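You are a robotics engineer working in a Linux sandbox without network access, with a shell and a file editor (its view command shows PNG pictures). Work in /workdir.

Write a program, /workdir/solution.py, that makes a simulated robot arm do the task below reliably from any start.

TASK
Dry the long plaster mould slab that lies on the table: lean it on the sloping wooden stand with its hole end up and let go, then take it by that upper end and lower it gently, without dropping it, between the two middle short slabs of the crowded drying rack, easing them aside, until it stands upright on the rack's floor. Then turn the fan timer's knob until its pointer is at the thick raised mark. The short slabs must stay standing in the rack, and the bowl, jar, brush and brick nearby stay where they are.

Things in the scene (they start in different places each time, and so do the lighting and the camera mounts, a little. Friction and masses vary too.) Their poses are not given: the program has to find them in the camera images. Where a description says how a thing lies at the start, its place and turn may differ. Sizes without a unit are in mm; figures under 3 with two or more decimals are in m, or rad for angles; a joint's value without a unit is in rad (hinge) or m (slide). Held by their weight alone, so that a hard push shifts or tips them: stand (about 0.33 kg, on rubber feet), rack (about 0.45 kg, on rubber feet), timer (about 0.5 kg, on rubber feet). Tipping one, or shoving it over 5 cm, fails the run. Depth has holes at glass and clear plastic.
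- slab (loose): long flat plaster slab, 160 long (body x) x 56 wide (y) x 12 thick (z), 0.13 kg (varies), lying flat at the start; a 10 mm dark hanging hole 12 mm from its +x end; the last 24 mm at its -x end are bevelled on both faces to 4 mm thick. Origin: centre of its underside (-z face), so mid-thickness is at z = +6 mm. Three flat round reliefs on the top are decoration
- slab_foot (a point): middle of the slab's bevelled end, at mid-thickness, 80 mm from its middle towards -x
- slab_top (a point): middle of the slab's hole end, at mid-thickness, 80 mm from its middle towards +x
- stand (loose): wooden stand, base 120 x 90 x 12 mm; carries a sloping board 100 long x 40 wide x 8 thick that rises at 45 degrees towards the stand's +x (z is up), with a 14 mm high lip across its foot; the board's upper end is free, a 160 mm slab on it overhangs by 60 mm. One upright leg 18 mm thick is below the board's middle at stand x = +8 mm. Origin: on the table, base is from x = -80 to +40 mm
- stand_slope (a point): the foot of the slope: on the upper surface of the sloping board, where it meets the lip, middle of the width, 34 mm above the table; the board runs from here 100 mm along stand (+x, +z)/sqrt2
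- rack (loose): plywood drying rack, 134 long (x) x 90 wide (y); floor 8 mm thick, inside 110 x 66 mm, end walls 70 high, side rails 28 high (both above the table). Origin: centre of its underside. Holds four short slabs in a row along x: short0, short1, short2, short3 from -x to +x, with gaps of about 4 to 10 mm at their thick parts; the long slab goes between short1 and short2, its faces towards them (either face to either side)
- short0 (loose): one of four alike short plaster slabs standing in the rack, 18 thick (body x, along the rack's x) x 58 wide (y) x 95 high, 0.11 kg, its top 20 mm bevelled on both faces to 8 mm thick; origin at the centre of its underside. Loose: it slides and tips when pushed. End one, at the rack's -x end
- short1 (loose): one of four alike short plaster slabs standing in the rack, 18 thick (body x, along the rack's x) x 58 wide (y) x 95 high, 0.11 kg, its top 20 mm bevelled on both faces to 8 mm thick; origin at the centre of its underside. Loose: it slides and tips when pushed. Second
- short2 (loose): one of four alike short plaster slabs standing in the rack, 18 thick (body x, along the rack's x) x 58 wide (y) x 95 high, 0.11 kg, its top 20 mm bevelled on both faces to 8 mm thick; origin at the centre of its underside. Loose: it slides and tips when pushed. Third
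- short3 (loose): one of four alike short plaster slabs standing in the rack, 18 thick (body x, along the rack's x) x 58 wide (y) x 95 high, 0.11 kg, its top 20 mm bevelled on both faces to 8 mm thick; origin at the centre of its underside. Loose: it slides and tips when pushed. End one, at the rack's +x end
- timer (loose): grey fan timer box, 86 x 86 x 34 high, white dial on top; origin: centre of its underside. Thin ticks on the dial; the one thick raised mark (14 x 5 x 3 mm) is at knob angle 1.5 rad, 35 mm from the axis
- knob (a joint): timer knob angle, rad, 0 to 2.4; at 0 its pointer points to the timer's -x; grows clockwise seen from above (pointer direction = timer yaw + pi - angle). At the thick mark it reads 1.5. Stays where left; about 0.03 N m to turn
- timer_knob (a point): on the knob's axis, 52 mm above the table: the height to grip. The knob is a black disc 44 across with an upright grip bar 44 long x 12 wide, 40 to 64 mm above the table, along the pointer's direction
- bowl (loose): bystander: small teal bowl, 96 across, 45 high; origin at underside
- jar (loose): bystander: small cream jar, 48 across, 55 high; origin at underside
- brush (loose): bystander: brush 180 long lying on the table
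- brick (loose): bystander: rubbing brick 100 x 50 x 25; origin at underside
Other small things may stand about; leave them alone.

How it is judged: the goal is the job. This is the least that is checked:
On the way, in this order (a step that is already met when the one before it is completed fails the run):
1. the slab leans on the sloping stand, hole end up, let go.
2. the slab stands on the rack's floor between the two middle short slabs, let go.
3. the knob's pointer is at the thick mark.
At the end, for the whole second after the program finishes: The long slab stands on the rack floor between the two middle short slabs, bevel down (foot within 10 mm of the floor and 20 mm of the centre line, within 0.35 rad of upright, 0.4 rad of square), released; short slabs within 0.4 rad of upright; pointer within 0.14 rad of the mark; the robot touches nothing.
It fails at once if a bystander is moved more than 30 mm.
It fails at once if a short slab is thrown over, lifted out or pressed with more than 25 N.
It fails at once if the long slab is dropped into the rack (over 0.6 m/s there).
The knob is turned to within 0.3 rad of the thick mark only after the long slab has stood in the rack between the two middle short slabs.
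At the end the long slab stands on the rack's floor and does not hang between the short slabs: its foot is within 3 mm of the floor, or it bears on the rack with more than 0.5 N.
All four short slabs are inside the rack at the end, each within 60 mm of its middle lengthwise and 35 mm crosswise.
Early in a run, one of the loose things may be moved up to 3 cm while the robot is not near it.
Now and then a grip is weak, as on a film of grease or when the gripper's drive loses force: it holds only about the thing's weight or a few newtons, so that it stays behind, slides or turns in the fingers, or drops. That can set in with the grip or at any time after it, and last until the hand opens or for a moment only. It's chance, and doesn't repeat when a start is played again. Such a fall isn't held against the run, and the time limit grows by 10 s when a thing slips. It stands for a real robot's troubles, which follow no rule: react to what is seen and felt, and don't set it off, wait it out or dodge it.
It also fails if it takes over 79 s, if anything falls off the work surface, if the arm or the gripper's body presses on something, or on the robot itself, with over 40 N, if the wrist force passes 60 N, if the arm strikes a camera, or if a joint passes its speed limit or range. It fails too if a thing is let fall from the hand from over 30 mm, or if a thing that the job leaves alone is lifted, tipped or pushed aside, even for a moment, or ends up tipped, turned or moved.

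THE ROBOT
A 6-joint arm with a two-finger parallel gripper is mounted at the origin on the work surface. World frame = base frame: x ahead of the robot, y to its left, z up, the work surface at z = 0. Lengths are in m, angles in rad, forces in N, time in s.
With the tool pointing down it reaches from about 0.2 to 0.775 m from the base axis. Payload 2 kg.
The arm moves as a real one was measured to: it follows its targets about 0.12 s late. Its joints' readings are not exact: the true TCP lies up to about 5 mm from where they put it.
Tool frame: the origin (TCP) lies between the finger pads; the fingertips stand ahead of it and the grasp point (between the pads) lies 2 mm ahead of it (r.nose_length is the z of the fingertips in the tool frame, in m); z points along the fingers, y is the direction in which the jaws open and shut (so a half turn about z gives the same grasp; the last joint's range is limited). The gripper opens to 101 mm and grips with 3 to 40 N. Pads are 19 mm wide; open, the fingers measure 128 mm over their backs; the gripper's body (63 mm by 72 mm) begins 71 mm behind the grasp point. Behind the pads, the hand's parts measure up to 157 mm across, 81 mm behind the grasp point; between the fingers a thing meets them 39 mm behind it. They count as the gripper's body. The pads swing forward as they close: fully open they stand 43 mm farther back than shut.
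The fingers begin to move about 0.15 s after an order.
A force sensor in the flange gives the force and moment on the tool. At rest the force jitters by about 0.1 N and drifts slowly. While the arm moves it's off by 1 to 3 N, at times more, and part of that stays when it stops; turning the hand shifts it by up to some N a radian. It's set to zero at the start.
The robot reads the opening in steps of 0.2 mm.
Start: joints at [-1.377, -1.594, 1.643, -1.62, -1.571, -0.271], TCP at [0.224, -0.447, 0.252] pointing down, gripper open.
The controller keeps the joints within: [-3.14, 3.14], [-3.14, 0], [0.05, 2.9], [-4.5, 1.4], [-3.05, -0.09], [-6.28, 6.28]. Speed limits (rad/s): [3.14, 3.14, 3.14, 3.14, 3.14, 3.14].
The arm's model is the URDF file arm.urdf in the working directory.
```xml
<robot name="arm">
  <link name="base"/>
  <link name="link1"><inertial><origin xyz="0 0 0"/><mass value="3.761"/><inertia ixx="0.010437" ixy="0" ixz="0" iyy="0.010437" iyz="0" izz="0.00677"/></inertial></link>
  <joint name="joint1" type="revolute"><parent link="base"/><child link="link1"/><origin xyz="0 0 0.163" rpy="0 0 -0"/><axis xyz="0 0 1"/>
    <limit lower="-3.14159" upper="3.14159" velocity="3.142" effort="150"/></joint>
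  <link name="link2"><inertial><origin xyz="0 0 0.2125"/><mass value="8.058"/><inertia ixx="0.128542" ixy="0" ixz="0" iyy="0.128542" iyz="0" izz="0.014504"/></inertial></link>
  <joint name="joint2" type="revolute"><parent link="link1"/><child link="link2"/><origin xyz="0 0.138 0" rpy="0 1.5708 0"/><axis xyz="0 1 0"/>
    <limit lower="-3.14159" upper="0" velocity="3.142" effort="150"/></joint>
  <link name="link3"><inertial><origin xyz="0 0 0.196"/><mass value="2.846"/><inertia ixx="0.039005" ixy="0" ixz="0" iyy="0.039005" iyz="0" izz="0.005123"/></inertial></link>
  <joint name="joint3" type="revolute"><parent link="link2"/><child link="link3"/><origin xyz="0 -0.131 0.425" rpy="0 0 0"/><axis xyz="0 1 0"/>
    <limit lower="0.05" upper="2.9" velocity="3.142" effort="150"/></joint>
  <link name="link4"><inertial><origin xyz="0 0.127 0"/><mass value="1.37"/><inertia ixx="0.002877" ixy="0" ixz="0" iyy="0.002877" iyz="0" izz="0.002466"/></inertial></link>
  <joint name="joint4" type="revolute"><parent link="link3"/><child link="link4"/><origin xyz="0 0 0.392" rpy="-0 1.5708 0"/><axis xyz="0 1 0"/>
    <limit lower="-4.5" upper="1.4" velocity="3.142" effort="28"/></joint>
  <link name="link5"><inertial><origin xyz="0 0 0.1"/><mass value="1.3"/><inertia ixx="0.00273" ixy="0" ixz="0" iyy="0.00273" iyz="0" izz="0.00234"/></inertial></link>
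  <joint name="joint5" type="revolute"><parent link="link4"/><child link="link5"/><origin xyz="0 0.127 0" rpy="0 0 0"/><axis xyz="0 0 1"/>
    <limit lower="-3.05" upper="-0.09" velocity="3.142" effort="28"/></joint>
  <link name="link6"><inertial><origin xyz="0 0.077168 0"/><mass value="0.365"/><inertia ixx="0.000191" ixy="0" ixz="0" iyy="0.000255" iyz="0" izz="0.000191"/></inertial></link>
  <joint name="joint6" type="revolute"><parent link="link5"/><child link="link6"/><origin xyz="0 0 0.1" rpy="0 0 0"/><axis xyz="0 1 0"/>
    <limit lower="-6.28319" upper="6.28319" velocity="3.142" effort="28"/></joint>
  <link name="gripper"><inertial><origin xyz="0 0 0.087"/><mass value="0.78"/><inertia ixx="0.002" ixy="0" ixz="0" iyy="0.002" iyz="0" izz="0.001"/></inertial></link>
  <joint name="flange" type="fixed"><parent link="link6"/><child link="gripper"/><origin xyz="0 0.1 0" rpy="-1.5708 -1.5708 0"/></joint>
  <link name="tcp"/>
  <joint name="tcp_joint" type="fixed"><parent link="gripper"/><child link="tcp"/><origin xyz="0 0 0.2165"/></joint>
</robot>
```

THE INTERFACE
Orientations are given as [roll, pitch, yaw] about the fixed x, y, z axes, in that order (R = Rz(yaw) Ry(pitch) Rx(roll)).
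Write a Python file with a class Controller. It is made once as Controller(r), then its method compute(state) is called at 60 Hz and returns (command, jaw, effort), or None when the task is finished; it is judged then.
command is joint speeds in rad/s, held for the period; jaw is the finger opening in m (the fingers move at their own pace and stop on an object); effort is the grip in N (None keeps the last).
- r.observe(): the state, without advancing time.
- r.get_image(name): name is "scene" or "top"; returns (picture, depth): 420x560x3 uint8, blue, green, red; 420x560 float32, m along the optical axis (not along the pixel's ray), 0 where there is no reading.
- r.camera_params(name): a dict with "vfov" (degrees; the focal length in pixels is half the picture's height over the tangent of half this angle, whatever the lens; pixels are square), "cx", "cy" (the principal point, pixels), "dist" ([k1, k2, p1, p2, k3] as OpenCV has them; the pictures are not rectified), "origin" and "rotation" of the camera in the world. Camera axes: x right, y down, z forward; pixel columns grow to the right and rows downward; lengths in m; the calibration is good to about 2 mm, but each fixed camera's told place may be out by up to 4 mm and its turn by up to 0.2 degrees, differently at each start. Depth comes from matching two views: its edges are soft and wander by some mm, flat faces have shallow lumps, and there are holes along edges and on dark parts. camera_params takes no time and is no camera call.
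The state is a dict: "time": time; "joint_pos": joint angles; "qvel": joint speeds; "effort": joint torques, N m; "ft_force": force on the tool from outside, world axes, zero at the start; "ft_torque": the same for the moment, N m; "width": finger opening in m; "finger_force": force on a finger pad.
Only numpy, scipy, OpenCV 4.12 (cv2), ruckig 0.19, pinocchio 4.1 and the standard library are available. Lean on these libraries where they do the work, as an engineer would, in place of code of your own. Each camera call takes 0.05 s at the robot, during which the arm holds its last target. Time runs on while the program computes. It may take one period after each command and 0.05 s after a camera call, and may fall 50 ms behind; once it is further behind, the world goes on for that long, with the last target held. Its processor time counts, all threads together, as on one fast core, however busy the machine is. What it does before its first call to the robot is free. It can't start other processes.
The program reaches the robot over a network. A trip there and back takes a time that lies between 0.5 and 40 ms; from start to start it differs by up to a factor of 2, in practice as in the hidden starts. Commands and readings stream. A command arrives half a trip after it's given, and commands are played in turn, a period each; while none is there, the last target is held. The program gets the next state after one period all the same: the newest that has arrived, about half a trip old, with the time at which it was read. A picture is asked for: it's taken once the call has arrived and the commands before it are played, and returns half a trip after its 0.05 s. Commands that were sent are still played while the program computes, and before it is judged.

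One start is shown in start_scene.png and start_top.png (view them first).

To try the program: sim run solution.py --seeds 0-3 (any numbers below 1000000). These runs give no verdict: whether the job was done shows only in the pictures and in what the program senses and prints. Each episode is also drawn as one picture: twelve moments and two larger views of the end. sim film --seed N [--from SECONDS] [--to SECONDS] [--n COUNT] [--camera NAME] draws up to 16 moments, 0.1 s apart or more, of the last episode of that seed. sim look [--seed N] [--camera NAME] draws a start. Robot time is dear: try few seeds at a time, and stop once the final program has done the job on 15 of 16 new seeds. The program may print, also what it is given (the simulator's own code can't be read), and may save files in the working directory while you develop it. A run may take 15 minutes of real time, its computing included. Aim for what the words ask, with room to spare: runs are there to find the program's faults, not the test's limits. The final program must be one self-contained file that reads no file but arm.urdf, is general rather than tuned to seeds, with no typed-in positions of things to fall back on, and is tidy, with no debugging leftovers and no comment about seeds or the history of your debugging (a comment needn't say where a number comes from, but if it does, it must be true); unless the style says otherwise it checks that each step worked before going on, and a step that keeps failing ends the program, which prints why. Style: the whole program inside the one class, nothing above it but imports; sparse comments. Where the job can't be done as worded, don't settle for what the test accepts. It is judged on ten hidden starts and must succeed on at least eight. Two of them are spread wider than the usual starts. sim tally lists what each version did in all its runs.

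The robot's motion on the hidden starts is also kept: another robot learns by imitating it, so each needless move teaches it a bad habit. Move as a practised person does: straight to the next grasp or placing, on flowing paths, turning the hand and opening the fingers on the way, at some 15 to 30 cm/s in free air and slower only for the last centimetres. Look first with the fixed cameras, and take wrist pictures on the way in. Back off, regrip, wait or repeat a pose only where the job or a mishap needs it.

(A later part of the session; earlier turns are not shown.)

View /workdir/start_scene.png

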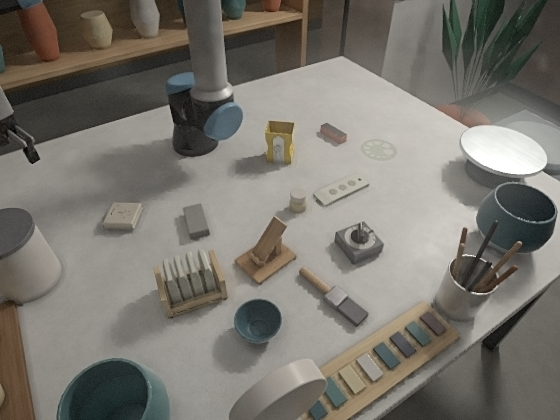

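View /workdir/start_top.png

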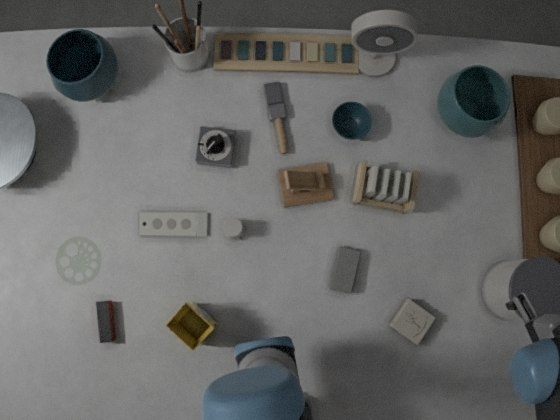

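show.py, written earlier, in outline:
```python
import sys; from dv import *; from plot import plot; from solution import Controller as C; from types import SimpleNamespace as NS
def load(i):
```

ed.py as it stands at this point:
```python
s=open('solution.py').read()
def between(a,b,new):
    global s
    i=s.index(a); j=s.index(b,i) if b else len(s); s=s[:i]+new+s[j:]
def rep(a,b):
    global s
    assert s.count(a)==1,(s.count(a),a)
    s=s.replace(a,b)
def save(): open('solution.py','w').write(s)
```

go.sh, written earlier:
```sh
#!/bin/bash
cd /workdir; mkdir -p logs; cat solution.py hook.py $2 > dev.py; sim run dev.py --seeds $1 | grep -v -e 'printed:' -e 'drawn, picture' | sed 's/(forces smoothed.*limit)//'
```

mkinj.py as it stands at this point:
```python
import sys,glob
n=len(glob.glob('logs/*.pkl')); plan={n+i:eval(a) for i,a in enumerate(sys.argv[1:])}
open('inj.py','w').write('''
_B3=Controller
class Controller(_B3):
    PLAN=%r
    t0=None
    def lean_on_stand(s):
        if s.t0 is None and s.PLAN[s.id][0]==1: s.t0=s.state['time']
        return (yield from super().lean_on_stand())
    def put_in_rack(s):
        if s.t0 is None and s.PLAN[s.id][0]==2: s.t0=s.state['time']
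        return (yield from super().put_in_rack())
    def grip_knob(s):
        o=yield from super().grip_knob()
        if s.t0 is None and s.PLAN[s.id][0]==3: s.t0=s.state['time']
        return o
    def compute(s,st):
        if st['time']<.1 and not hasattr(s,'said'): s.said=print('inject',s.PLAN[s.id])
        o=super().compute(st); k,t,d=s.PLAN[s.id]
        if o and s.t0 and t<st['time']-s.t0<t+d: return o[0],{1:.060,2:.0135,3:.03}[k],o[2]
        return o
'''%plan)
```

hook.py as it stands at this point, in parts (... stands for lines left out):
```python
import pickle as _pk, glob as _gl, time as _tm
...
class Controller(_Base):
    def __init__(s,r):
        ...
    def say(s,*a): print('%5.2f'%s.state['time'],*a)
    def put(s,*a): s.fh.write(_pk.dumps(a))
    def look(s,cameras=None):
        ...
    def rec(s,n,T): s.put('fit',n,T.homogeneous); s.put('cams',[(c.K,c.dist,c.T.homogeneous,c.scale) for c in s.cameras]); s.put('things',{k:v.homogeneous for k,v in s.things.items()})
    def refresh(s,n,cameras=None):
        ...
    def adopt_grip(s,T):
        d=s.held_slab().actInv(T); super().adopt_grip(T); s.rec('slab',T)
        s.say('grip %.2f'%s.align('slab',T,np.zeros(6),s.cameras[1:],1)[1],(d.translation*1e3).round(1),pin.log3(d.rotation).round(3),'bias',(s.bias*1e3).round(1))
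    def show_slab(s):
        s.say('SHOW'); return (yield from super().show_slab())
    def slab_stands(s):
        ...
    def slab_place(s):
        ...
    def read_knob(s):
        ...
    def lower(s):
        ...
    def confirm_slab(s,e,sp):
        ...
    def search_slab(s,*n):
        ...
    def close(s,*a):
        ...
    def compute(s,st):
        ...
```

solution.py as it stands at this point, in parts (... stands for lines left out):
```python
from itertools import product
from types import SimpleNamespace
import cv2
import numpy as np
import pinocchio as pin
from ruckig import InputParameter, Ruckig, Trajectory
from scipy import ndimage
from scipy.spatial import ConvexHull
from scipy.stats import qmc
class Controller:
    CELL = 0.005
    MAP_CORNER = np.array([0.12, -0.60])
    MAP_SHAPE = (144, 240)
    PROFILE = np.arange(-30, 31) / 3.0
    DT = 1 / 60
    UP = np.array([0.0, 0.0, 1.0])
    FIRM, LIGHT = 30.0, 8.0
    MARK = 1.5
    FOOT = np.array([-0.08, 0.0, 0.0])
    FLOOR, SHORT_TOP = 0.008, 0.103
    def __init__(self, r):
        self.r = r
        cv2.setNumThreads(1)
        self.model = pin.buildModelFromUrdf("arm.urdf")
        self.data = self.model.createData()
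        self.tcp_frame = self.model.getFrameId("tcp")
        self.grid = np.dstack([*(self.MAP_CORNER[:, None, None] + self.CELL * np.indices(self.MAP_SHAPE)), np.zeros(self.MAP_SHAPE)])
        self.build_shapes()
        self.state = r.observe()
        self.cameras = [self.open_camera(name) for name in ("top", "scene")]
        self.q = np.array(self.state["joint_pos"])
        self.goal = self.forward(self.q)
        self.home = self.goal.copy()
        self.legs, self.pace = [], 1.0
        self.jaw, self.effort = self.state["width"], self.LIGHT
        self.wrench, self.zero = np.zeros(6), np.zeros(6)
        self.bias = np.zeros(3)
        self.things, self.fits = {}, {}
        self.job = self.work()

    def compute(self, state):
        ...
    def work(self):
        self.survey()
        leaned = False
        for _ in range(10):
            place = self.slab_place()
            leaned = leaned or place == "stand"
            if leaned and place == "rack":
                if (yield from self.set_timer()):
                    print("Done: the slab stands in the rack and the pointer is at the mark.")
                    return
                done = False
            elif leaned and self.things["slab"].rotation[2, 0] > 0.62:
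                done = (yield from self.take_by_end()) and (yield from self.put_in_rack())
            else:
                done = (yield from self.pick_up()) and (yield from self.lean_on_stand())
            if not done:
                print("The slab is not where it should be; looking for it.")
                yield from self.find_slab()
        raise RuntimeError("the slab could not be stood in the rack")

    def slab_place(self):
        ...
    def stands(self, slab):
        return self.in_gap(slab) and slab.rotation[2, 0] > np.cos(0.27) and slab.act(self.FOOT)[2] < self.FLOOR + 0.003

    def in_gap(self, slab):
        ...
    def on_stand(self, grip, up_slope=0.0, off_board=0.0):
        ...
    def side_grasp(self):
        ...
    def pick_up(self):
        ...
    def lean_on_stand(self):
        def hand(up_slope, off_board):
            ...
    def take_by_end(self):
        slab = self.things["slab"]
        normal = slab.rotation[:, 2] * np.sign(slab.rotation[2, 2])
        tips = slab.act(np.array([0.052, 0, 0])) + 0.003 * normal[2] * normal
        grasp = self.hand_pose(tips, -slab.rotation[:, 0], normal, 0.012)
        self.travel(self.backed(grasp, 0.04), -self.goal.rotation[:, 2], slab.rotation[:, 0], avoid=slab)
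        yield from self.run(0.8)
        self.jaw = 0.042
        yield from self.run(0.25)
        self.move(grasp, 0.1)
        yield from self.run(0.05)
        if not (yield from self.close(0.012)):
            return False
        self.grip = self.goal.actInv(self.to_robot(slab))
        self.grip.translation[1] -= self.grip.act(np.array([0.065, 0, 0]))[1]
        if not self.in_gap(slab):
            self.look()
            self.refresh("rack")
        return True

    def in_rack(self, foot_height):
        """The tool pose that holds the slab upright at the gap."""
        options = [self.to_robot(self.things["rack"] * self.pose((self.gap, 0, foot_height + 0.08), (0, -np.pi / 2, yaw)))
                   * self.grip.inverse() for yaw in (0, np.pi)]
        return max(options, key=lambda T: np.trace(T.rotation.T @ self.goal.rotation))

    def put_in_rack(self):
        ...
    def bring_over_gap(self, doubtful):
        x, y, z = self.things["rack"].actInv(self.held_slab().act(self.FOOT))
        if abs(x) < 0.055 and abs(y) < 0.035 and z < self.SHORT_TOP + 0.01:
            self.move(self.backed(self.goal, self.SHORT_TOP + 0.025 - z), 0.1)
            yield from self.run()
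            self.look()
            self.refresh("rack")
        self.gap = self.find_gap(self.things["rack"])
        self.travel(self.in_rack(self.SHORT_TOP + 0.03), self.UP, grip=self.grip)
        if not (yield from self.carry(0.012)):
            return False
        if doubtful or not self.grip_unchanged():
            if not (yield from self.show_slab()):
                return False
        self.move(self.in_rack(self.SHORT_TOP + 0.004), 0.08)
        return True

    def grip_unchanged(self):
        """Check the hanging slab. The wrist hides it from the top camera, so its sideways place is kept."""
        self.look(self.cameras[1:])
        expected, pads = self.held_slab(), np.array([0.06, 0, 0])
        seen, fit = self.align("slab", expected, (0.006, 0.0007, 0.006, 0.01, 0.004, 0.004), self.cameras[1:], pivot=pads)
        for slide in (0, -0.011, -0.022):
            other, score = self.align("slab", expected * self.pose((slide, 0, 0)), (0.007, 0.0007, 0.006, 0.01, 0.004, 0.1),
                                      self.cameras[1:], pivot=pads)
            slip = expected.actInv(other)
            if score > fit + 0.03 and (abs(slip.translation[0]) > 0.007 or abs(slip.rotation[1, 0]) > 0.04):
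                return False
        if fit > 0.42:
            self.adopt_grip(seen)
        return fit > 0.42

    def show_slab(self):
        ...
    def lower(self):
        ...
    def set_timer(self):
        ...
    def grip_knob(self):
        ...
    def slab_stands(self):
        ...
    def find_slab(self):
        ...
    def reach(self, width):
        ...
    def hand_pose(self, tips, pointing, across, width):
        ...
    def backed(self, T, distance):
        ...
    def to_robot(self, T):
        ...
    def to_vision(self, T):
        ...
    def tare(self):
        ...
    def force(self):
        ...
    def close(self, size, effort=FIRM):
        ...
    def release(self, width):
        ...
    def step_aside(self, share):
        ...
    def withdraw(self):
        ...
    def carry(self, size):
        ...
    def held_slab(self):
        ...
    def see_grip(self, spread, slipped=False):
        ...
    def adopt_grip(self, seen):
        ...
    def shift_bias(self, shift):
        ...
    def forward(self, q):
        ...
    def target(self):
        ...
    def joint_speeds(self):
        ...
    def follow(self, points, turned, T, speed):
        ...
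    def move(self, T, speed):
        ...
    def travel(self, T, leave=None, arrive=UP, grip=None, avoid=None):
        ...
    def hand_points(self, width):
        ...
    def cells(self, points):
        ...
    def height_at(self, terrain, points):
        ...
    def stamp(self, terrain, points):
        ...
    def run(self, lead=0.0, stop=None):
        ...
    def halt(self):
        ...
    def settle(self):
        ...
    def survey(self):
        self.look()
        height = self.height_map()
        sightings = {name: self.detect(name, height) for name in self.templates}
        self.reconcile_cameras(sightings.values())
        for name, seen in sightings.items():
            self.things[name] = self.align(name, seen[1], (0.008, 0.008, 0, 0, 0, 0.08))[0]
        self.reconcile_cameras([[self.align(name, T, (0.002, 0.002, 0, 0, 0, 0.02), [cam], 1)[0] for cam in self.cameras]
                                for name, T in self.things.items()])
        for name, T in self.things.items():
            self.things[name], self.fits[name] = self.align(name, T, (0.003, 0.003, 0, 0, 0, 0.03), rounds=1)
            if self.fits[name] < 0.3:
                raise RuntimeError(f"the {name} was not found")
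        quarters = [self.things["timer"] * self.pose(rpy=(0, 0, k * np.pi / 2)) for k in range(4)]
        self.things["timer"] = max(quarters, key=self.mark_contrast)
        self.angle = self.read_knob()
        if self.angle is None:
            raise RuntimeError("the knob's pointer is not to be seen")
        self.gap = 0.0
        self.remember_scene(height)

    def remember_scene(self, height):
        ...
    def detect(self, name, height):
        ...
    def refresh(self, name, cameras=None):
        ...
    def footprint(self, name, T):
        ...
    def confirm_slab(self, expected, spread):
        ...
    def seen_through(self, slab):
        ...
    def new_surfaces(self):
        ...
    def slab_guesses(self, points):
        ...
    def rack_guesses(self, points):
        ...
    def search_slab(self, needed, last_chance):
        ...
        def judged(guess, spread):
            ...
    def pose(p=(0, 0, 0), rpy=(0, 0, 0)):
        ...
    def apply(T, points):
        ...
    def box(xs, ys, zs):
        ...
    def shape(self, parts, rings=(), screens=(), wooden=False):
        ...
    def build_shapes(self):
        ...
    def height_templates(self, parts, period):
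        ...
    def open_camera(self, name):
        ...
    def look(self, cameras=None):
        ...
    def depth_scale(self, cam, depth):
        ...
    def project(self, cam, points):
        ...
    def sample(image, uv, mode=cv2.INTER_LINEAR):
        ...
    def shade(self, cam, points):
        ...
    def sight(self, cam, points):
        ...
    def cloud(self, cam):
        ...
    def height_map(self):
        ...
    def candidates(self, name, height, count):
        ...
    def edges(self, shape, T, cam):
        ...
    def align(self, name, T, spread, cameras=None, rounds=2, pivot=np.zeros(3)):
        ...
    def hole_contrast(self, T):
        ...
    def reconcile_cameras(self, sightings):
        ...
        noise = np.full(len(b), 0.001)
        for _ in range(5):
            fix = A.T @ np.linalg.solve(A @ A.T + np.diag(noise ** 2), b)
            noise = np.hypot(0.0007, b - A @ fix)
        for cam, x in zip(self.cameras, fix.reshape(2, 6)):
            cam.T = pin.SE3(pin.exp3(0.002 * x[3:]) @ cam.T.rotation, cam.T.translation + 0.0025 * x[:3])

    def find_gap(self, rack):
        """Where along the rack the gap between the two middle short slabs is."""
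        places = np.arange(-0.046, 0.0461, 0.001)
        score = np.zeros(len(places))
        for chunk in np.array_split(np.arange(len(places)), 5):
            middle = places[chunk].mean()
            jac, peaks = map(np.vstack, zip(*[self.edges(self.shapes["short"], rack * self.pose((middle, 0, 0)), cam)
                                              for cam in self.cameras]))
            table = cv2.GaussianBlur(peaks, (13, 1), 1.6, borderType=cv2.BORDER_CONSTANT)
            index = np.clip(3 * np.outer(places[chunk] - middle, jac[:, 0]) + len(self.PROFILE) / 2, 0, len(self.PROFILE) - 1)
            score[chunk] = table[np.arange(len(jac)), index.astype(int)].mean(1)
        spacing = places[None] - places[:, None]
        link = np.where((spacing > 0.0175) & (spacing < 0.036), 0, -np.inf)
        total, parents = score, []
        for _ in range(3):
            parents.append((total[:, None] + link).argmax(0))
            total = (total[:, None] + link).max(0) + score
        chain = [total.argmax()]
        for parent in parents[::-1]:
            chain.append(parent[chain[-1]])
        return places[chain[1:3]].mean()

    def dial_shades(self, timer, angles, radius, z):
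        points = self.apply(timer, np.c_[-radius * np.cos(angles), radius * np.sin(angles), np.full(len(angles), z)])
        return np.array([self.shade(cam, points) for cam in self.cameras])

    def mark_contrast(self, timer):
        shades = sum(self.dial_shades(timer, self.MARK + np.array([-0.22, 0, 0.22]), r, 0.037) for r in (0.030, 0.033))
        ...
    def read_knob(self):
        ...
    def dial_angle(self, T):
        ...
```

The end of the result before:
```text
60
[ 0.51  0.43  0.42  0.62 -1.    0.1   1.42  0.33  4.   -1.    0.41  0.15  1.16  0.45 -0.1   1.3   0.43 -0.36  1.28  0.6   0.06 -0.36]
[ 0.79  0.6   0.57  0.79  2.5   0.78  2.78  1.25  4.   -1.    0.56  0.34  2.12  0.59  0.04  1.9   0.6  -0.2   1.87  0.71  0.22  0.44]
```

```bash
cd /workdir; cat > t8.py <<'E'
from show import *; from solution import Controller as C
rng=np.random.default_rng(0); err={}
for i in list(range(8,24)):
    c,L,lk=load(i)
    j={'slab':1,'stand':2,'rack':5,'timer':7}
    for n in j:
        c.fits={n:{'slab':.68,'stand':.52,'rack':.49,'timer':.72}[n]}
        setim(c,lk[j[n]]); T=pin.SE3(lk[j[n]]['things'][n]); c.terrain=np.zeros(c.MAP_SHAPE)
        for _ in range(12):
            a=rng.uniform(0,7); d=rng.uniform(.003,.031); c.things={n:T*c.pose((d*np.cos(a),d*np.sin(a),0),(0,0,rng.uniform(-.1,.1)*rng.integers(2)))}
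            c.refresh(n,c.cameras[1:] if n=='slab' else None); err.setdefault(n,[]).append(np.linalg.norm(c.things[n].translation-T.translation)*1e3)
for n,e in err.items(): print(n,np.sort(e)[-6:].round(1),len(e))
c=C(R(0)); o=[]
for k in range(60):
    c.r=R(k); c.cameras=[c.open_camera(n) for n in('top','scene')]; c.things={}; c.fits={}; c.survey()
    P=c.cloud(c.cameras[0]); P=np.vstack([P,c.cloud(c.cameras[1])]); P=P[(P[:,2]>.115)&(P[:,2]<.5)&(P[:,0]>.62)]
    d=np.linalg.norm(P[:,:2]-c.things['timer'].translation[:2],axis=1); m=np.argsort(d)[10]; o.append((d[m],P[m,2]))
print(np.array(sorted(o)[:5]).round(3))
E
OMP_NUM_THREADS=1 python t8.py; python mkinj.py 3,0.2,.8 2,3.0,.3 2,1.6,.3 2,1.15,.3; ./go.sh 50-53 inj.py
```

```text
slab [1.7 1.9 2.  2.2 2.4 2.5] 192
stand [0.9 1.  1.  1.3 1.5 1.9] 192
rack [0.7 0.7 0.8 0.8 1.  2. ] 192
timer [0.4 0.4 0.5 0.6 0.6 1.1] 192
[[0.136 0.136]
 [0.143 0.16 ]
 [0.146 0.153]
 [0.146 0.174]
 [0.147 0.174]]
seed 50: ran (64.14 s, 1.88 s of it while the program computed)
  peaks : {'wrist_N': 11.54, 'joint_speed': 0.47}
    log 34
    inject (2, 1.6, 0.3)
     3.42 refresh slab [-17.5  -0.4] -0.005 fit 0.63/0.60
     6.82 grip 0.68 [-1.7  3.5  0.4] [-0.003 -0.008 -0.007] bias [-3.4  0.1  0. ]
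     8.19 place stand [0.6 0.1 6.4] [ 1.  0. -0.] fit 0.69
    The slab is not where it should be; looking for it.
    14.12 search False [455.   6.  95.] [ 0.7  -0.    0.71] 0.60
    15.88 search True [ 433. -347.    6.] [ 0.  0. -1.] 0.63
    15.88 place elsewhere [ 456.7 -271.1    6. ] [-0.3  -0.95  0.  ] fit 0.63
    22.04 grip 0.68 [ 1.7 -0.2 -0.3] [-0.002  0.014  0.003] bias [-3.6 -0.2  0.3]
    23.43 place stand [ 0.  -0.3  6.5] [ 1.    0.   -0.01] fit 0.70
    28.77 grip 0.70 [-1.8  0.   2. ] [-0.001  0.     0.   ] bias [-3.5  1.6  0.5]
    31.65 lower floor 7.7
    35.51 stands False [  3.    1.2 166.9] 0.29
    The slab is not where it should be; looking for it.
    36.03 search True [ 557. -268.   85.] [ 0.96 -0.01  0.28] 0.62
    36.03 place elsewhere [ 556.9 -290.     8.5] [0.01 0.28 0.96] fit 0.62
    41.83 lower floor 8.4
    42.17 refresh timer [-1. -1.] -0.007 fit 0.68/0.70
    45.68 stands False [ 17.4   3.5 165.2] 0.22
    The slab is not where it should be; looking for it.
    46.22 search True [ 555. -268.   85.] [ 0.95 -0.01  0.32] 0.69
    46.22 place elsewhere [ 553.9 -293.1    9. ] [0.01 0.32 0.95] fit 0.69
    52.02 lower floor 8.8
    52.35 refresh timer [-0.9 -1.1] 0.003 fit 0.68/0.70
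    55.86 stands False [ 11.8   0.9 168.8] 0.25
    The slab is not where it should be; looking for it.
    56.38 search True [ 555. -267.   84.] [ 0.94  0.   -0.33] 0.68
    56.38 place elsewhere [ 553.8 -293.4    8.6] [0.02 0.33 0.94] fit 0.68
    62.33 lower floor 8.4
    Stopped: the slab could not be stood in the rack
seed 51: ran (25.15 s, 0.85 s of it while the program computed)
  peaks : {'wrist_N': 7.74, 'joint_speed': 0.45}
    log 33
    inject (2, 3.0, 0.3)
     6.73 grip 0.67 [-0.6  3.5 -0.8] [-0.001 -0.003 -0.006] bias [-3.5 -0.4  0. ]
     8.19 place stand [0.2 0.3 6. ] [ 1.   -0.01 -0.  ] fit 0.66
    13.26 grip 0.54 [-1.2 -0.  -1.2] [-0.002 -0.    -0.   ] bias [-3.7  1.4 -0.6]
    14.81 lower slipped 50.0
    15.22 place elsewhere [ 501.1 -249.5   49.4] [ 0.   -0.01  1.  ] fit 0.45
    The slab is not where it should be; looking for it.
    15.40 search False [ 501. -250.  129.] [ 1.    0.   -0.01] 0.63
    17.44 search True [ 497. -249.   88.] [ 1.   -0.03  0.02] 0.62
    23.68 knob None felt 1.50
    Done: the slab stands in the rack and the pointer is at the mark.
seed 52: ran (36.68 s, 0.55 s of it while the program computed)
  peaks : {'wrist_N': 10.55, 'joint_speed': 0.49}
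    log 35
    inject (2, 1.15, 0.3)
     6.76 grip 0.69 [ 0.2  1.7 -0.7] [-0.002 -0.012 -0.008] bias [-1.6  0.3  0. ]
     8.18 place stand [0.5 0.8 5.7] [ 1.   -0.01  0.  ] fit 0.69
    The slab is not where it should be; looking for it.
    13.80 refresh stand [0.2 6.3] 0.042 fit 0.50/0.50
    13.80 search True [ 424. -166.   10.] [-0.04 -0.08  1.  ] 0.68
    13.80 place elsewhere [ 472.4 -102.6   12.8] [-0.61 -0.79 -0.04] fit 0.68
    16.79 refresh stand [-0.2  0.3] 0.018 fit 0.52/0.50
    19.50 grip 0.71 [0.5 0.2 0.6] [-0.007 -0.018 -0.008] bias [-1.7  0.9 -0.5]
    20.87 place stand [0.3 0.4 5.2] [ 1.   -0.    0.01] fit 0.70
    26.03 grip 0.73 [-1.8 -0.  -1.7] [-0.001 -0.    -0.   ] bias [-1.7  2.1 -0.1]
    28.83 lower floor 8.3
    32.55 stands True [ -0.   -0.4 167. ] 0.65
    35.20 knob 1.48 felt 1.49
    Done: the slab stands in the rack and the pointer is at the mark.
seed 53: ran (26.17 s, 0.51 s of it while the program computed)
  peaks : {'wrist_N': 8.34, 'joint_speed': 0.45}
    log 32
    inject (3, 0.2, 0.8)
     4.47 refresh stand [-24.1  -8.3] 0.001 fit 0.51/0.52
     6.80 grip 0.69 [-0.9  0.2 -0.5] [-0.002 -0.013 -0.005] bias [-0.2 -0.   0. ]
     8.26 place stand [0.1 0.1 5.8] [ 1. -0. -0.] fit 0.66
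    13.41 SHOW
    14.43 grip 0.71 [-2.1 -1.6 -0.9] [-0.001 -0.003 -0.008] bias [-0.2  1.  -0.2]
    18.42 lower floor 7.4
    22.14 stands True [  2.    0.4 167.9] 0.64
    24.70 knob 1.48 felt 1.49
    Done: the slab stands in the rack and the pointer is at the mark.
4 run
```

```bash
cd /workdir; python - <<'E'
from show import *
c,L,lk=load(34); ims=[]
for k in lk:
    if 15<k['t']<47 and 'things' in k and (k['t']<16 or k['t']>26):
        setim(c,k); T=pin.SE3(k['things']['rack']); ims.append(tile(c,c.cameras[1],[('rack',T)],4,50)); cv2.putText(ims[-1],'%.1f'%k['t'],(5,20),0,.7,(0,0,255))
c,L,lk=load(32); k=[l for l in lk if 13<l['t']<14][0]; setim(c,k);T=pin.SE3(lk[4]['things']['rack']); ims.append(tile(c,c.cameras[1],[('rack',T*c.pose((0,0,.17)))],4,50))
cv2.imwrite('c.png',grid(ims,4))
E
cat > t9.py <<'E'
from show import *
import glob
for i in list(range(8,len(glob.glob('logs/*.pkl')))):
    c,L,lk=load(i); j=[k for k,l in enumerate(lk) if l['tool'][2,3]>.26 and l['w']<.02 and l['w']>.009]
    if not j or 'things' not in lk[j[0]-1]: continue
    j=j[0]; b=pin.SE3(np.eye(3),np.array([-.0018,.001,-.001]))
    grip=(b*pin.SE3(lk[j-1]['tool'])).actInv(pin.SE3(lk[j-1]['things']['slab'])); grip.translation[1]=0
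    e=b*pin.SE3(lk[j]['tool'])*grip; setim(c,lk[j]); pv=np.array([.06,0,0]); cam=c.cameras[1:]
    T0,f0=c.align('slab',e,(.006,.0007,.006,.01,.004,.004),cam,pivot=pv)
    o=[c.align('slab',e*c.pose((x,0,0)),(.007,.0007,.006,.01,.004,.1),cam,pivot=pv) for x in(0,-.011,-.022)]
    print(i,(e.actInv(T0).translation*1e3).round(1),'%.2f'%f0,'|',' | '.join('%5.2f x%5.1f r%6.3f'%(f-f0,e.actInv(T).translation[0]*1e3,e.actInv(T).rotation[1,0]) for T,f in o))
E
python t9.py
```

View /workdir/c.png

```text
8 [-1.5 -0.  -0.1] 0.61 |  0.01 x -1.7 r-0.017 | -0.00 x -8.0 r-0.032 | -0.13 x-22.5 r 0.001
9 [-3.3 -0.  -1.7] 0.66 |  0.00 x -3.7 r 0.007 | -0.00 x -8.7 r-0.013 | -0.10 x-15.6 r-0.048
10 [-0.7  0.  -0.7] 0.66 |  0.01 x -0.7 r-0.004 |  0.02 x-12.5 r-0.006 | -0.02 x-22.7 r 0.004
11 [-1.2 -0.  -1.2] 0.69 |  0.01 x -1.2 r-0.005 | -0.08 x-10.2 r-0.011 | -0.04 x-21.4 r-0.004
12 [-3.3 -0.  -2.2] 0.59 |  0.02 x -3.6 r 0.019 |  0.03 x -6.6 r 0.006 | -0.12 x-23.0 r 0.035
13 [-1.9 -0.  -2. ] 0.70 |  0.01 x -2.3 r 0.005 |  0.02 x -8.1 r-0.021 | -0.13 x-21.4 r-0.000
14 [-3.8 -0.  -1.3] 0.63 | -0.00 x -4.0 r 0.009 | -0.03 x -7.5 r-0.000 | -0.12 x-16.6 r-0.038
15 [-2.6 -0.  -1.3] 0.64 |  0.02 x -1.6 r 0.020 |  0.01 x -4.9 r 0.007 | -0.17 x-25.9 r 0.022
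16 [-0.9 -0.  -0.4] 0.69 | -0.01 x -1.4 r 0.001 | -0.04 x -5.1 r-0.018 | -0.16 x-20.7 r-0.002
17 [ 1.   0.  -1.6] 0.57 |  0.04 x  0.2 r-0.029 |  0.01 x -5.6 r-0.042 | -0.09 x-22.6 r-0.028
18 [-2.1 -0.  -1.5] 0.68 |  0.00 x -2.4 r 0.008 |  0.00 x -5.0 r-0.010 | -0.19 x-18.7 r-0.010
19 [ 0.5  0.  -2.3] 0.61 |  0.00 x -2.0 r-0.021 | -0.03 x -9.8 r-0.023 | -0.06 x-19.9 r-0.020
20 [-2.1 -0.  -2. ] 0.64 |  0.01 x -2.4 r 0.001 |  0.00 x -5.0 r-0.011 | -0.19 x-23.0 r 0.029
21 [-0.9 -0.  -3.3] 0.52 |  0.00 x -0.5 r 0.023 | -0.00 x -4.9 r-0.007 | -0.15 x-19.2 r 0.004
22 [-1.5 -0.  -2. ] 0.67 |  0.01 x -1.1 r 0.010 | -0.02 x -6.6 r 0.006 | -0.16 x-22.6 r 0.025
23 [-2.4 -0.  -0.3] 0.62 | -0.01 x -1.4 r 0.023 | -0.02 x -5.3 r 0.015 | -0.18 x-21.5 r 0.022
24 [-1.3  0.  -0.3] 0.67 |  0.02 x -0.7 r-0.019 | -0.01 x -4.7 r-0.002 | -0.19 x-22.4 r-0.031
25 [-3.4 -0.  -1.7] 0.56 |  0.02 x -3.3 r 0.036 |  0.02 x -6.2 r 0.019 | -0.13 x-24.1 r 0.048
26 [-0.8 -0.   1.7] 0.60 |  0.00 x -2.1 r 0.008 | -0.04 x -5.9 r 0.022 | -0.13 x-23.5 r-0.000
27 [ 0.2 -0.  -4. ] 0.51 |  0.03 x -5.8 r 0.067 |  0.09 x-10.4 r 0.043 |  0.04 x-14.1 r 0.029
28 [-1.7  0.   0.1] 0.66 |  0.03 x -1.9 r 0.013 |  0.01 x -9.2 r 0.047 | -0.01 x-21.0 r 0.032
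29 [-0.7 -0.  -0.2] 0.65 |  0.00 x -0.6 r-0.002 | -0.04 x -3.2 r 0.003 | -0.17 x-19.7 r-0.036
30 [0.2 0.  1.1] 0.42 |  0.00 x  1.1 r 0.002 | -0.04 x -9.6 r-0.004 | -0.05 x-21.9 r-0.014
31 [-1.8 -0.  -1.4] 0.60 |  0.01 x -1.8 r-0.001 | -0.00 x -4.0 r-0.007 | -0.18 x-20.0 r 0.003
32 [-2.2 -0.  -0.8] 0.69 |  0.02 x -2.5 r-0.016 |  0.02 x-10.4 r-0.048 | -0.01 x-21.3 r-0.028
33 [-0.8  0.  -0.7] 0.55 | -0.00 x -1.0 r-0.005 | -0.03 x -3.1 r-0.005 | -0.13 x-19.4 r 0.031
34 [-0.8 -0.   0.5] 0.71 |  0.01 x -0.8 r 0.011 |  0.00 x -9.1 r 0.056 | -0.09 x-20.1 r 0.022
35 [-1.7 -0.  -1.1] 0.71 |  0.03 x -2.1 r-0.011 | -0.02 x-10.1 r-0.018 | -0.00 x-22.6 r 0.029
```

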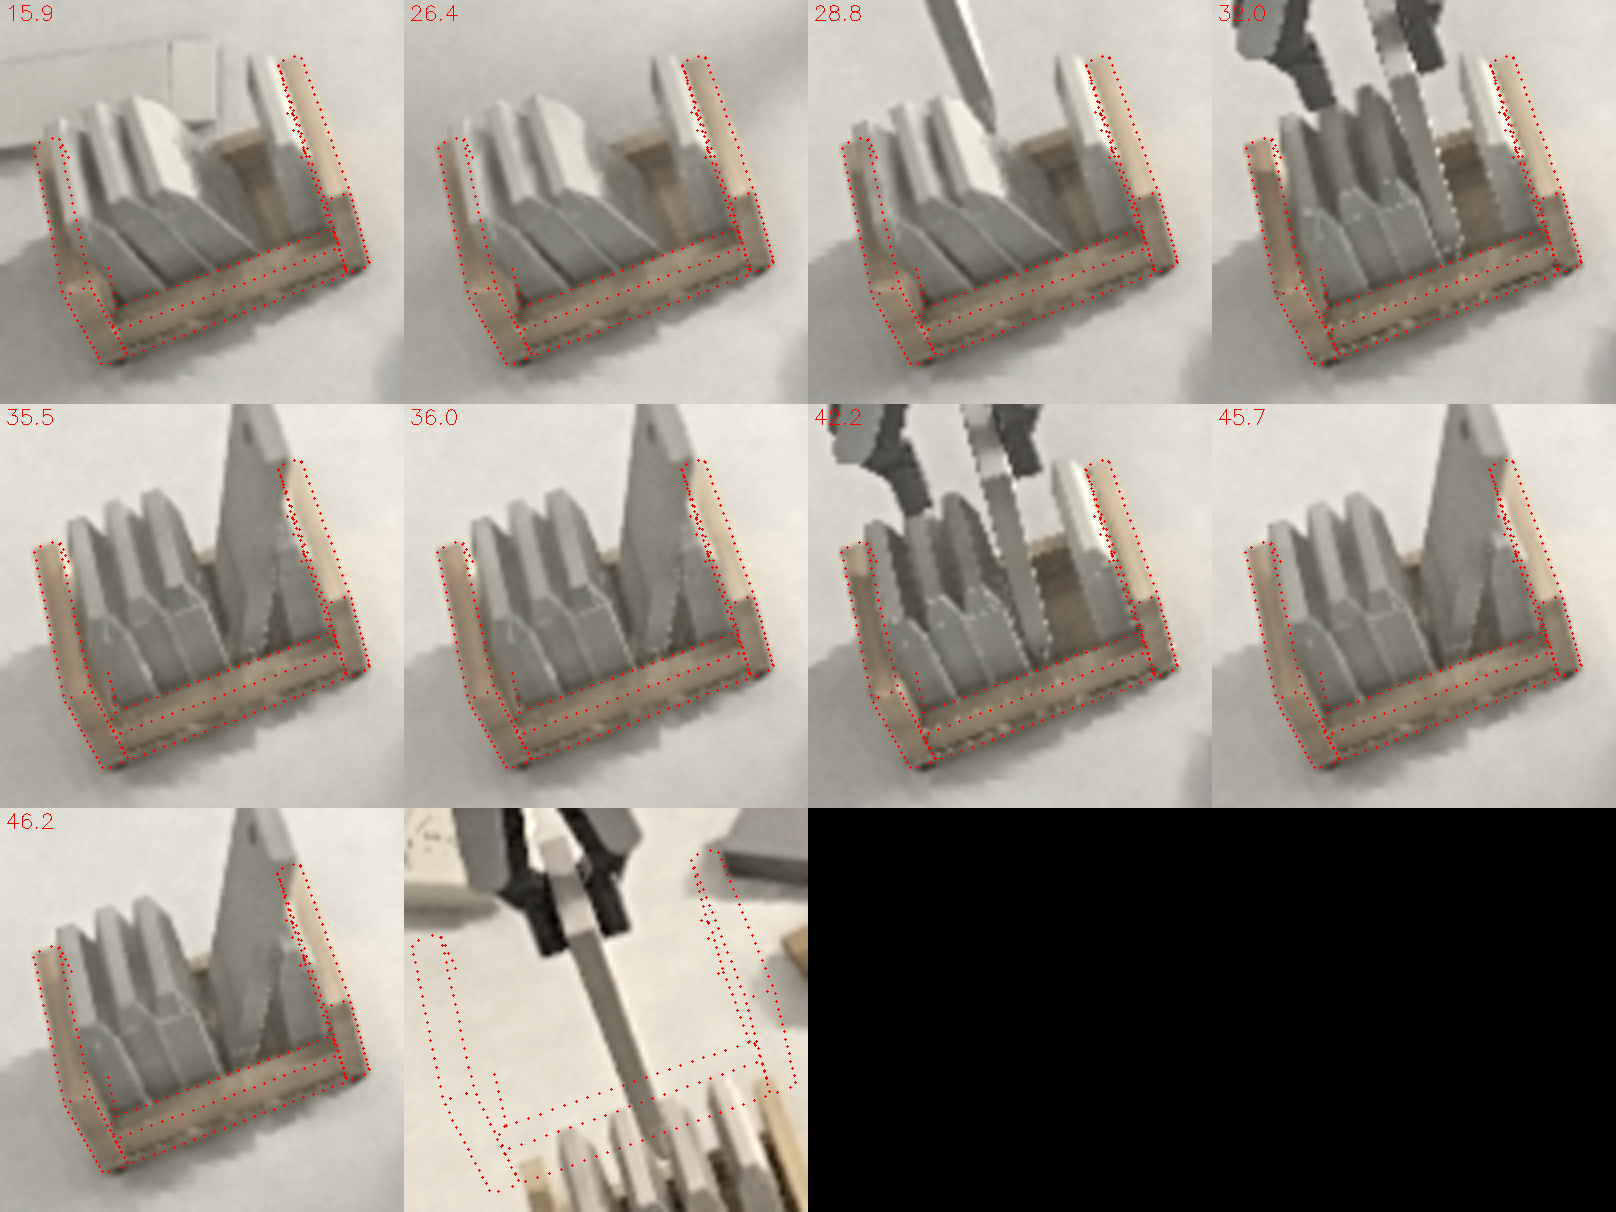

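```bash
cd /workdir; python - <<'E'
from ed import *
rep("score > fit + 0.03 and (abs(slip","score > fit + 0.055 and (abs(slip")
rep("np.cos(0.27)","np.cos(0.31)")
between("    def find_gap(self, rack):","    def dial_shades",'''    def find_gap(self):
        """Where along the rack the two middle short slabs' tops part, and how the two lean."""
        leans = np.linspace(-0.56, 0.56, 15) if self.mishap else [0.0]
        places, size = np.arange(-0.075, 0.075, 0.001), len(self.PROFILE)
        options = []
        for lean, chunk in product(leans, np.array_split(places, 8)):
            chunk = chunk[(abs(chunk - 0.095 * np.sin(lean)) < 0.047) & (abs(chunk - 0.035 * np.tan(lean)) < 0.048)]
            if len(chunk) == 0:
                continue
            base = (chunk.mean() - 0.095 * np.sin(lean), 0, self.FLOOR + 0.009 * abs(np.sin(lean)))
            T = self.things["rack"] * self.pose(base, (0, lean, 0)) * self.pose((0, 0, -self.FLOOR))
            jac, peaks = map(np.vstack, zip(*[self.edges(self.shapes["short"], T, cam) for cam in self.cameras]))
            table = cv2.GaussianBlur(np.vstack([peaks, np.zeros(size)]), (13, 1), 1.6, borderType=cv2.BORDER_CONSTANT)
            shift = jac[:, :3] @ (np.cos(lean), 0, np.sin(lean))
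            index = np.clip(3 * np.outer(chunk - chunk.mean(), shift) + size / 2, 0, size - 1).astype(int)
            scores = table[np.arange(len(jac)), index].sum(1) / (len(jac) + 10)
            options += [(top, lean, score) for top, score in zip(chunk, scores)]
        top, lean, score = np.array(options).T
        link = np.zeros((len(top), len(top)), np.float32)
        for level in (top - 0.02 * np.sin(lean), top - 0.095 * np.sin(lean)):
            link[level[None] - level[:, None] < 0.0165] = -np.inf
        total, parents = score, []
        for _ in range(3):
            parents.append((total[:, None] + link).argmax(0))
            total = (total[:, None] + link).max(0) + score
        chain = [total.argmax()]
        for parent in parents[::-1]:
            chain.append(parent[chain[-1]])
        return top[chain[1:3]].mean(), lean[chain[1:3]].mean()

''')
rep("        self.gap = self.find_gap(self.things[\"rack\"])\n","        self.gap, lean = self.find_gap()\n")
rep('''        self.move(self.in_rack(self.SHORT_TOP + 0.004), 0.08)
        return True
''','''        if abs(lean) > 0.1:
            yield from self.ease_upright(lean)
        else:
            self.move(self.in_rack(self.SHORT_TOP + 0.004), 0.08)
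        return True

    def ease_upright(self, lean):
        """Go in between short slabs that have been knocked aslant, and set them up with the long one."""
        self.move(self.in_rack(self.SHORT_TOP, lean), 0.12)
        yield from self.run()
        inside = self.in_rack(0.04, lean)
        self.gap = 0.0
        for T, speed in ((inside, 0.035), (self.in_rack(0.032), 0.06)):
            self.tare()
            self.move(T, speed)
            if (yield from self.run(0, lambda: np.linalg.norm(self.force()) > 12)):
                self.halt()
''')
between("    def in_rack(self","        return max(options",'''    def in_rack(self, foot_height, lean=0.0):
        """The tool pose that holds the slab in line with the gap."""
        foot = (self.gap + (foot_height - self.SHORT_TOP) * np.tan(lean), 0, foot_height)
        axis = self.to_robot(self.things["rack"] * self.pose(foot, (0, lean - np.pi / 2, 0)))
        options = [axis * self.pose(-self.FOOT, (roll, 0, 0)) * self.grip.inverse() for roll in (0, np.pi)]
''')
rep("        self.gap = 0.0\n        self.remember","        self.remember")
rep("        self.things, self.fits = {}, {}\n","""        self.things, self.fits = {}, {}
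        self.grip, self.angle, self.gap = None, None, 0.0
        self.mishap, self.doubly_seen = False, False
""")
rep('''                yield from self.find_slab()''','''                self.mishap = self.mishap or leaned
                yield from self.find_slab()''')
rep("            self.refresh(\"rack\")\n        self.gap, lean","            self.refresh(\"rack\")\n            self.mishap = True\n        self.gap, lean")
save()
h=open('hook.py').read()
h=h.replace("    def show_slab","""    def find_gap(s):
        o=super().find_gap()
        if s.mishap or abs(o[0])>.003: s.say('gap',np.round(o,3))
        return o
    def show_slab""")
open('hook.py','w').write(h)
E
cat > t10.py <<'E'
from show import *
import glob
for i in range(8,36):
    c,L,lk=load(i); j=[k for k,l in enumerate(lk) if l['tool'][2,3]>.26 and .009<l['w']<.02]
    if not j: continue
    k=lk[j[-1 if i==34 else 0]-1] if i!=34 else [l for l in lk if 26<l['t']<27][0]; setim(c,k); c.things={n:pin.SE3(v) for n,v in k['things'].items()}
    c.mishap=False; t=time.time(); a=c.find_gap(); t1=time.time(); c.mishap=True; b=c.find_gap(); print(i,np.round(a,3),np.round(b,3),'%.3f %.2f'%(t1-t,time.time()-t1))
E
OMP_NUM_THREADS=1 python t10.py; python mkinj.py 2,1.6,.3; ./go.sh 50 inj.py
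```

```text
8 [0.001 0.   ] [0.001 0.   ] 0.013 0.17
9 [-0.  0.] [-0.  0.] 0.012 0.15
10 [0.001 0.   ] [0.001 0.   ] 0.012 0.15
11 [-0.  0.] [-0.  0.] 0.013 0.15
12 [0. 0.] [0. 0.] 0.012 0.15
13 [0.001 0.   ] [0.001 0.   ] 0.012 0.14
14 [0. 0.] [0. 0.] 0.012 0.14
15 [0. 0.] [0. 0.] 0.012 0.14
16 [0.001 0.   ] [0.001 0.   ] 0.012 0.14
17 [0. 0.] [0. 0.] 0.012 0.14
18 [0. 0.] [0. 0.] 0.012 0.14
19 [-0.  0.] [-0.  0.] 0.011 0.14
20 [0. 0.] [0. 0.] 0.011 0.14
21 [-0.  0.] [-0.  0.] 0.011 0.14
22 [0. 0.] [0. 0.] 0.011 0.14
23 [0.001 0.   ] [0.001 0.   ] 0.011 0.14
24 [0.001 0.   ] [0.001 0.   ] 0.011 0.14
25 [-0.  0.] [-0.  0.] 0.011 0.13
26 [-0.001  0.   ] [-0.001  0.   ] 0.012 0.14
27 [0.001 0.   ] [0.001 0.   ] 0.011 0.14
28 [0.001 0.   ] [0.001 0.   ] 0.012 0.14
29 [0.001 0.   ] [0.001 0.   ] 0.011 0.14
30 [-0.  0.] [-0.  0.] 0.013 0.14
31 [0.001 0.   ] [0.001 0.   ] 0.014 0.15
32 [0.001 0.   ] [0.001 0.   ] 0.012 0.13
33 [0.001 0.   ] [0.001 0.   ] 0.011 0.14
34 [0.009 0.   ] [-0.023 -0.24 ] 0.012 0.14
35 [0.001 0.   ] [0.001 0.   ] 0.012 0.14
seed 50: ran (43.16 s, 1.05 s of it while the program computed)
  peaks : {'wrist_N': 15.19, 'joint_speed': 0.76}
    log 36
    inject (2, 1.6, 0.3)
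     3.41 refresh slab [-17.7  -0.4] -0.006 fit 0.65/0.60
     6.81 grip 0.69 [-1.8  3.4  0.5] [-0.002 -0.008 -0.007] bias [-3.3  0.1  0. ]
     8.15 place stand [0.8 0.6 6.3] [ 1. -0. -0.] fit 0.68
    The slab is not where it should be; looking for it.
    14.07 search True [ 689. -318.    6.] [-0.01  0.1  -0.99] 0.74
    14.07 place elsewhere [ 620.3 -276.6    6.3] [ 0.86 -0.52 -0.01] fit 0.74
    20.48 grip 0.56 [ 0.7 -0.  -1.7] [0.004 0.014 0.003] bias [-3.3 -0.3  0.4]
    21.73 place stand [-0.  -0.   6.2] [ 1.    0.01 -0.  ] fit 0.71
    24.74 gap [-0.026 -0.28 ]
    27.27 grip 0.68 [-2.9  0.   2.9] [-0.001 -0.     0.   ] bias [-3.2  1.3  1.6]
    32.90 lower floor 7.7
    36.77 stands False [  0.9  -1.4 167.5] 0.22
    The slab is not where it should be; looking for it.
    37.30 refresh stand [0.3 1.4] 0.000 fit 0.54/0.53
    37.30 refresh rack [-0.3 -4.8] -0.007 fit 0.46/0.47
    37.30 search True [ 550. -320.   87.] [ 0.97  0.03 -0.26] 0.60
    37.30 refresh timer [-0.8 -1.4] 0.001 fit 0.58/0.70
    41.68 refresh timer [-1.3 -0.4] -0.000 fit 0.63/0.70
    41.68 knob 1.48 felt 1.50
    Done: the slab stands in the rack and the pointer is at the mark.
1 run
```

```bash
cd /workdir; sim film --seed 50 --from 26 --to 38 --n 12 --camera scene; python show.py 36; python - <<'E'
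from show import *
c,L,lk=load(36); setim(c,lk[-1]); T=pin.SE3(lk[-1]['things']['rack']); c.shapes['rack']=c.shape([c.box((0,1),(0,1),(0,1))])
cv2.imwrite('c.png',grid([tile(c,cam,[('rack',T)],5,60) for cam in c.cameras],2))
E
```

View /workdir/c.png

View /workdir/a.png

```text
picture: /workdir/pics/part_0_50.png
```

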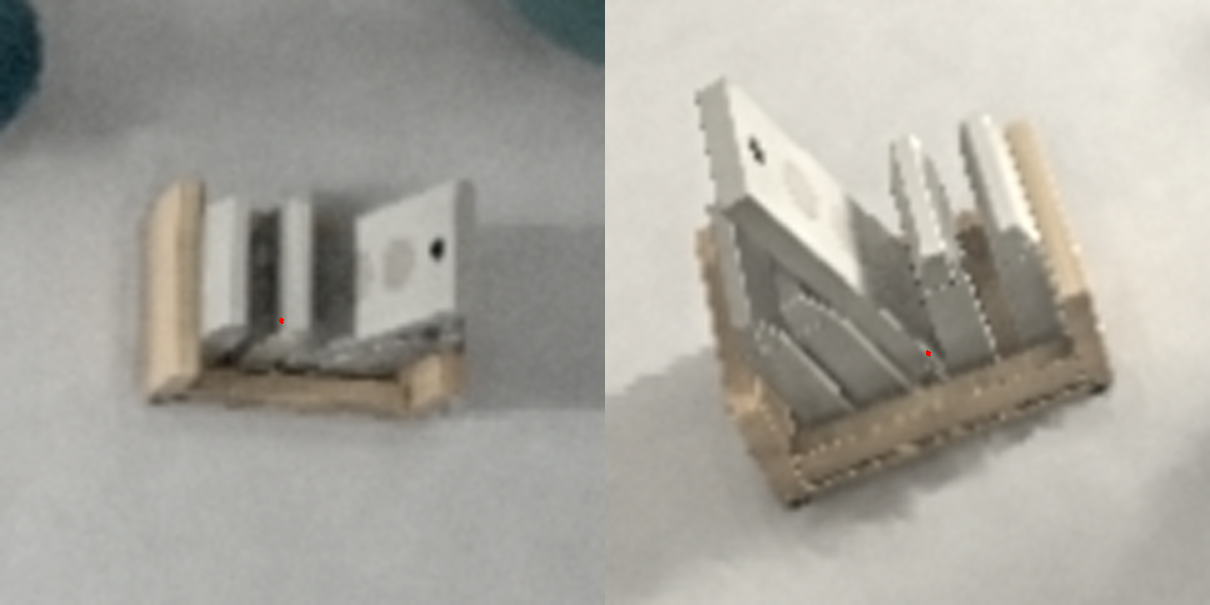

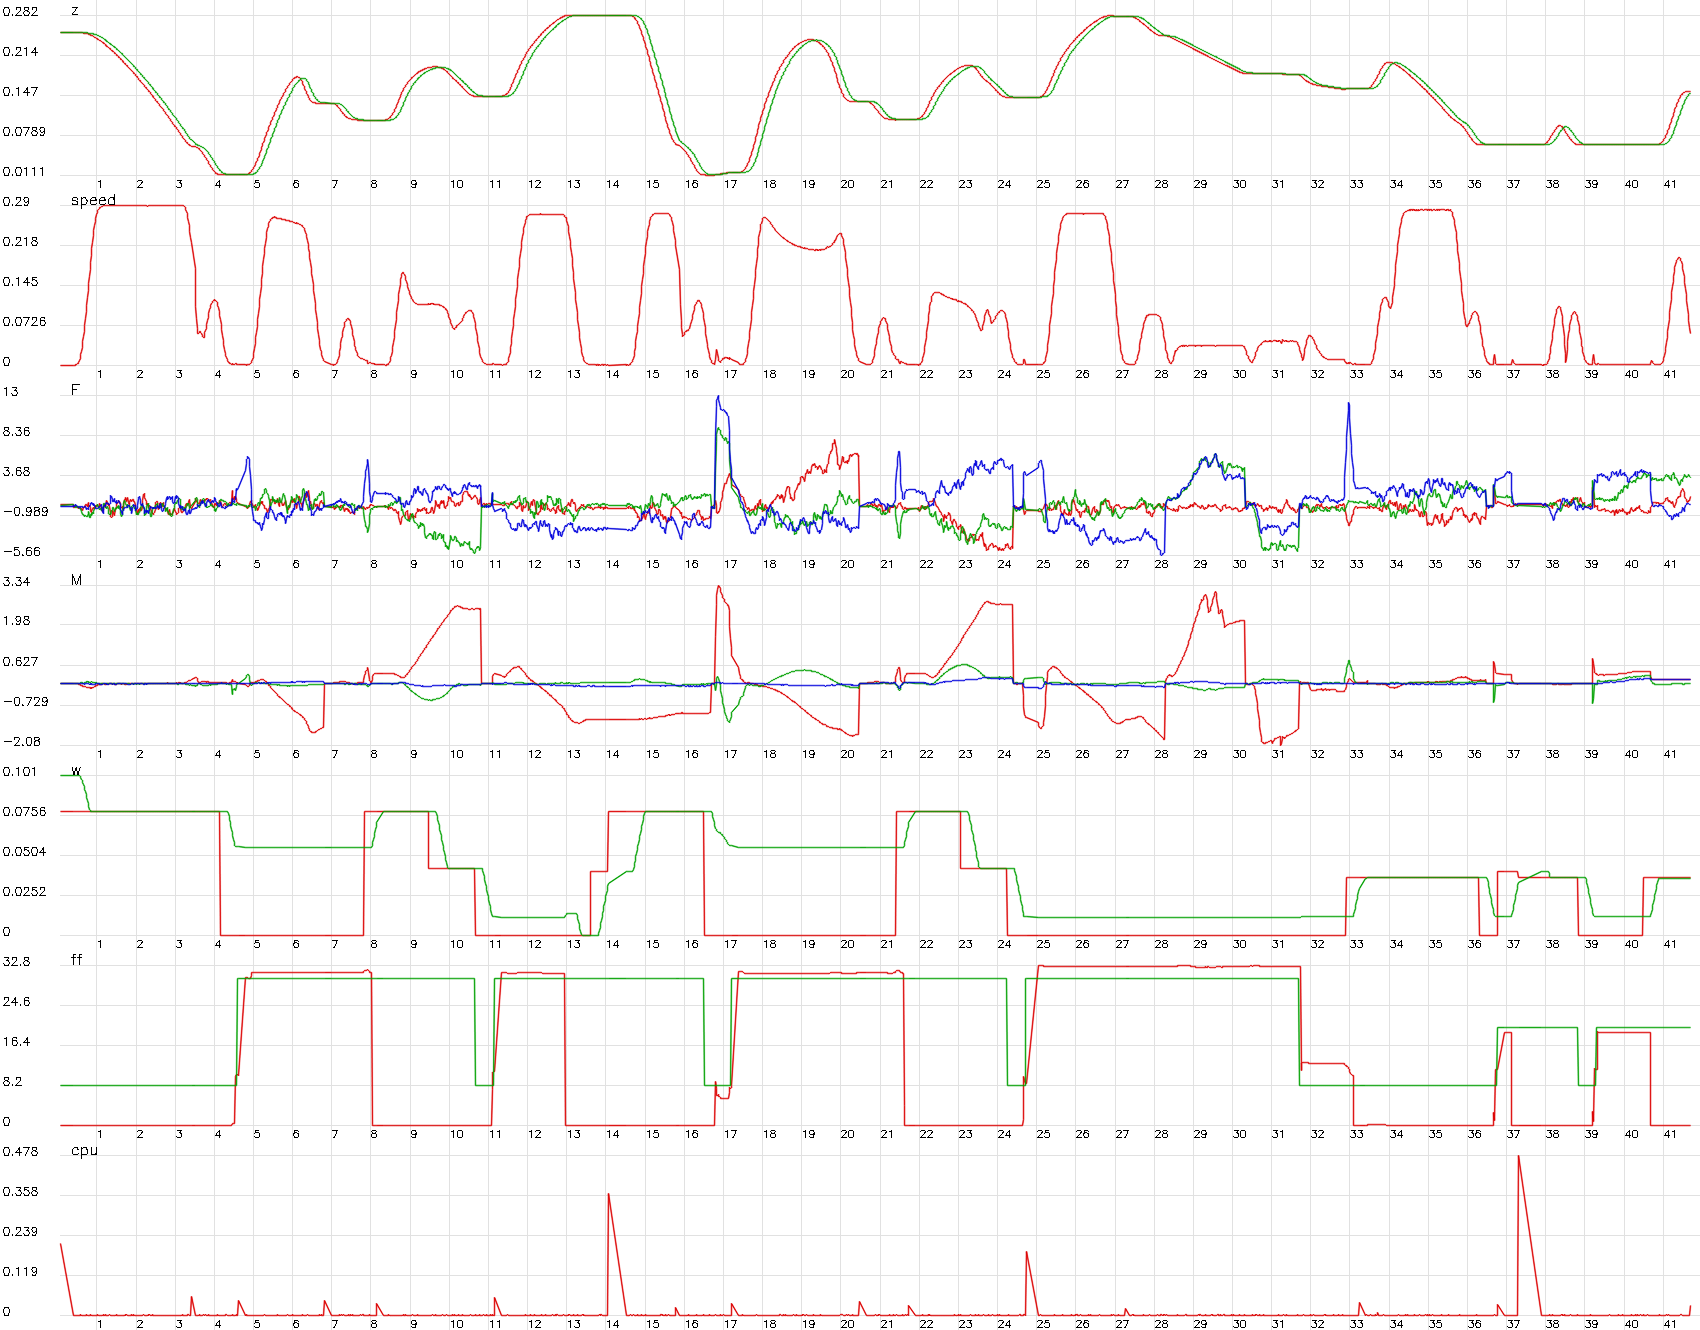

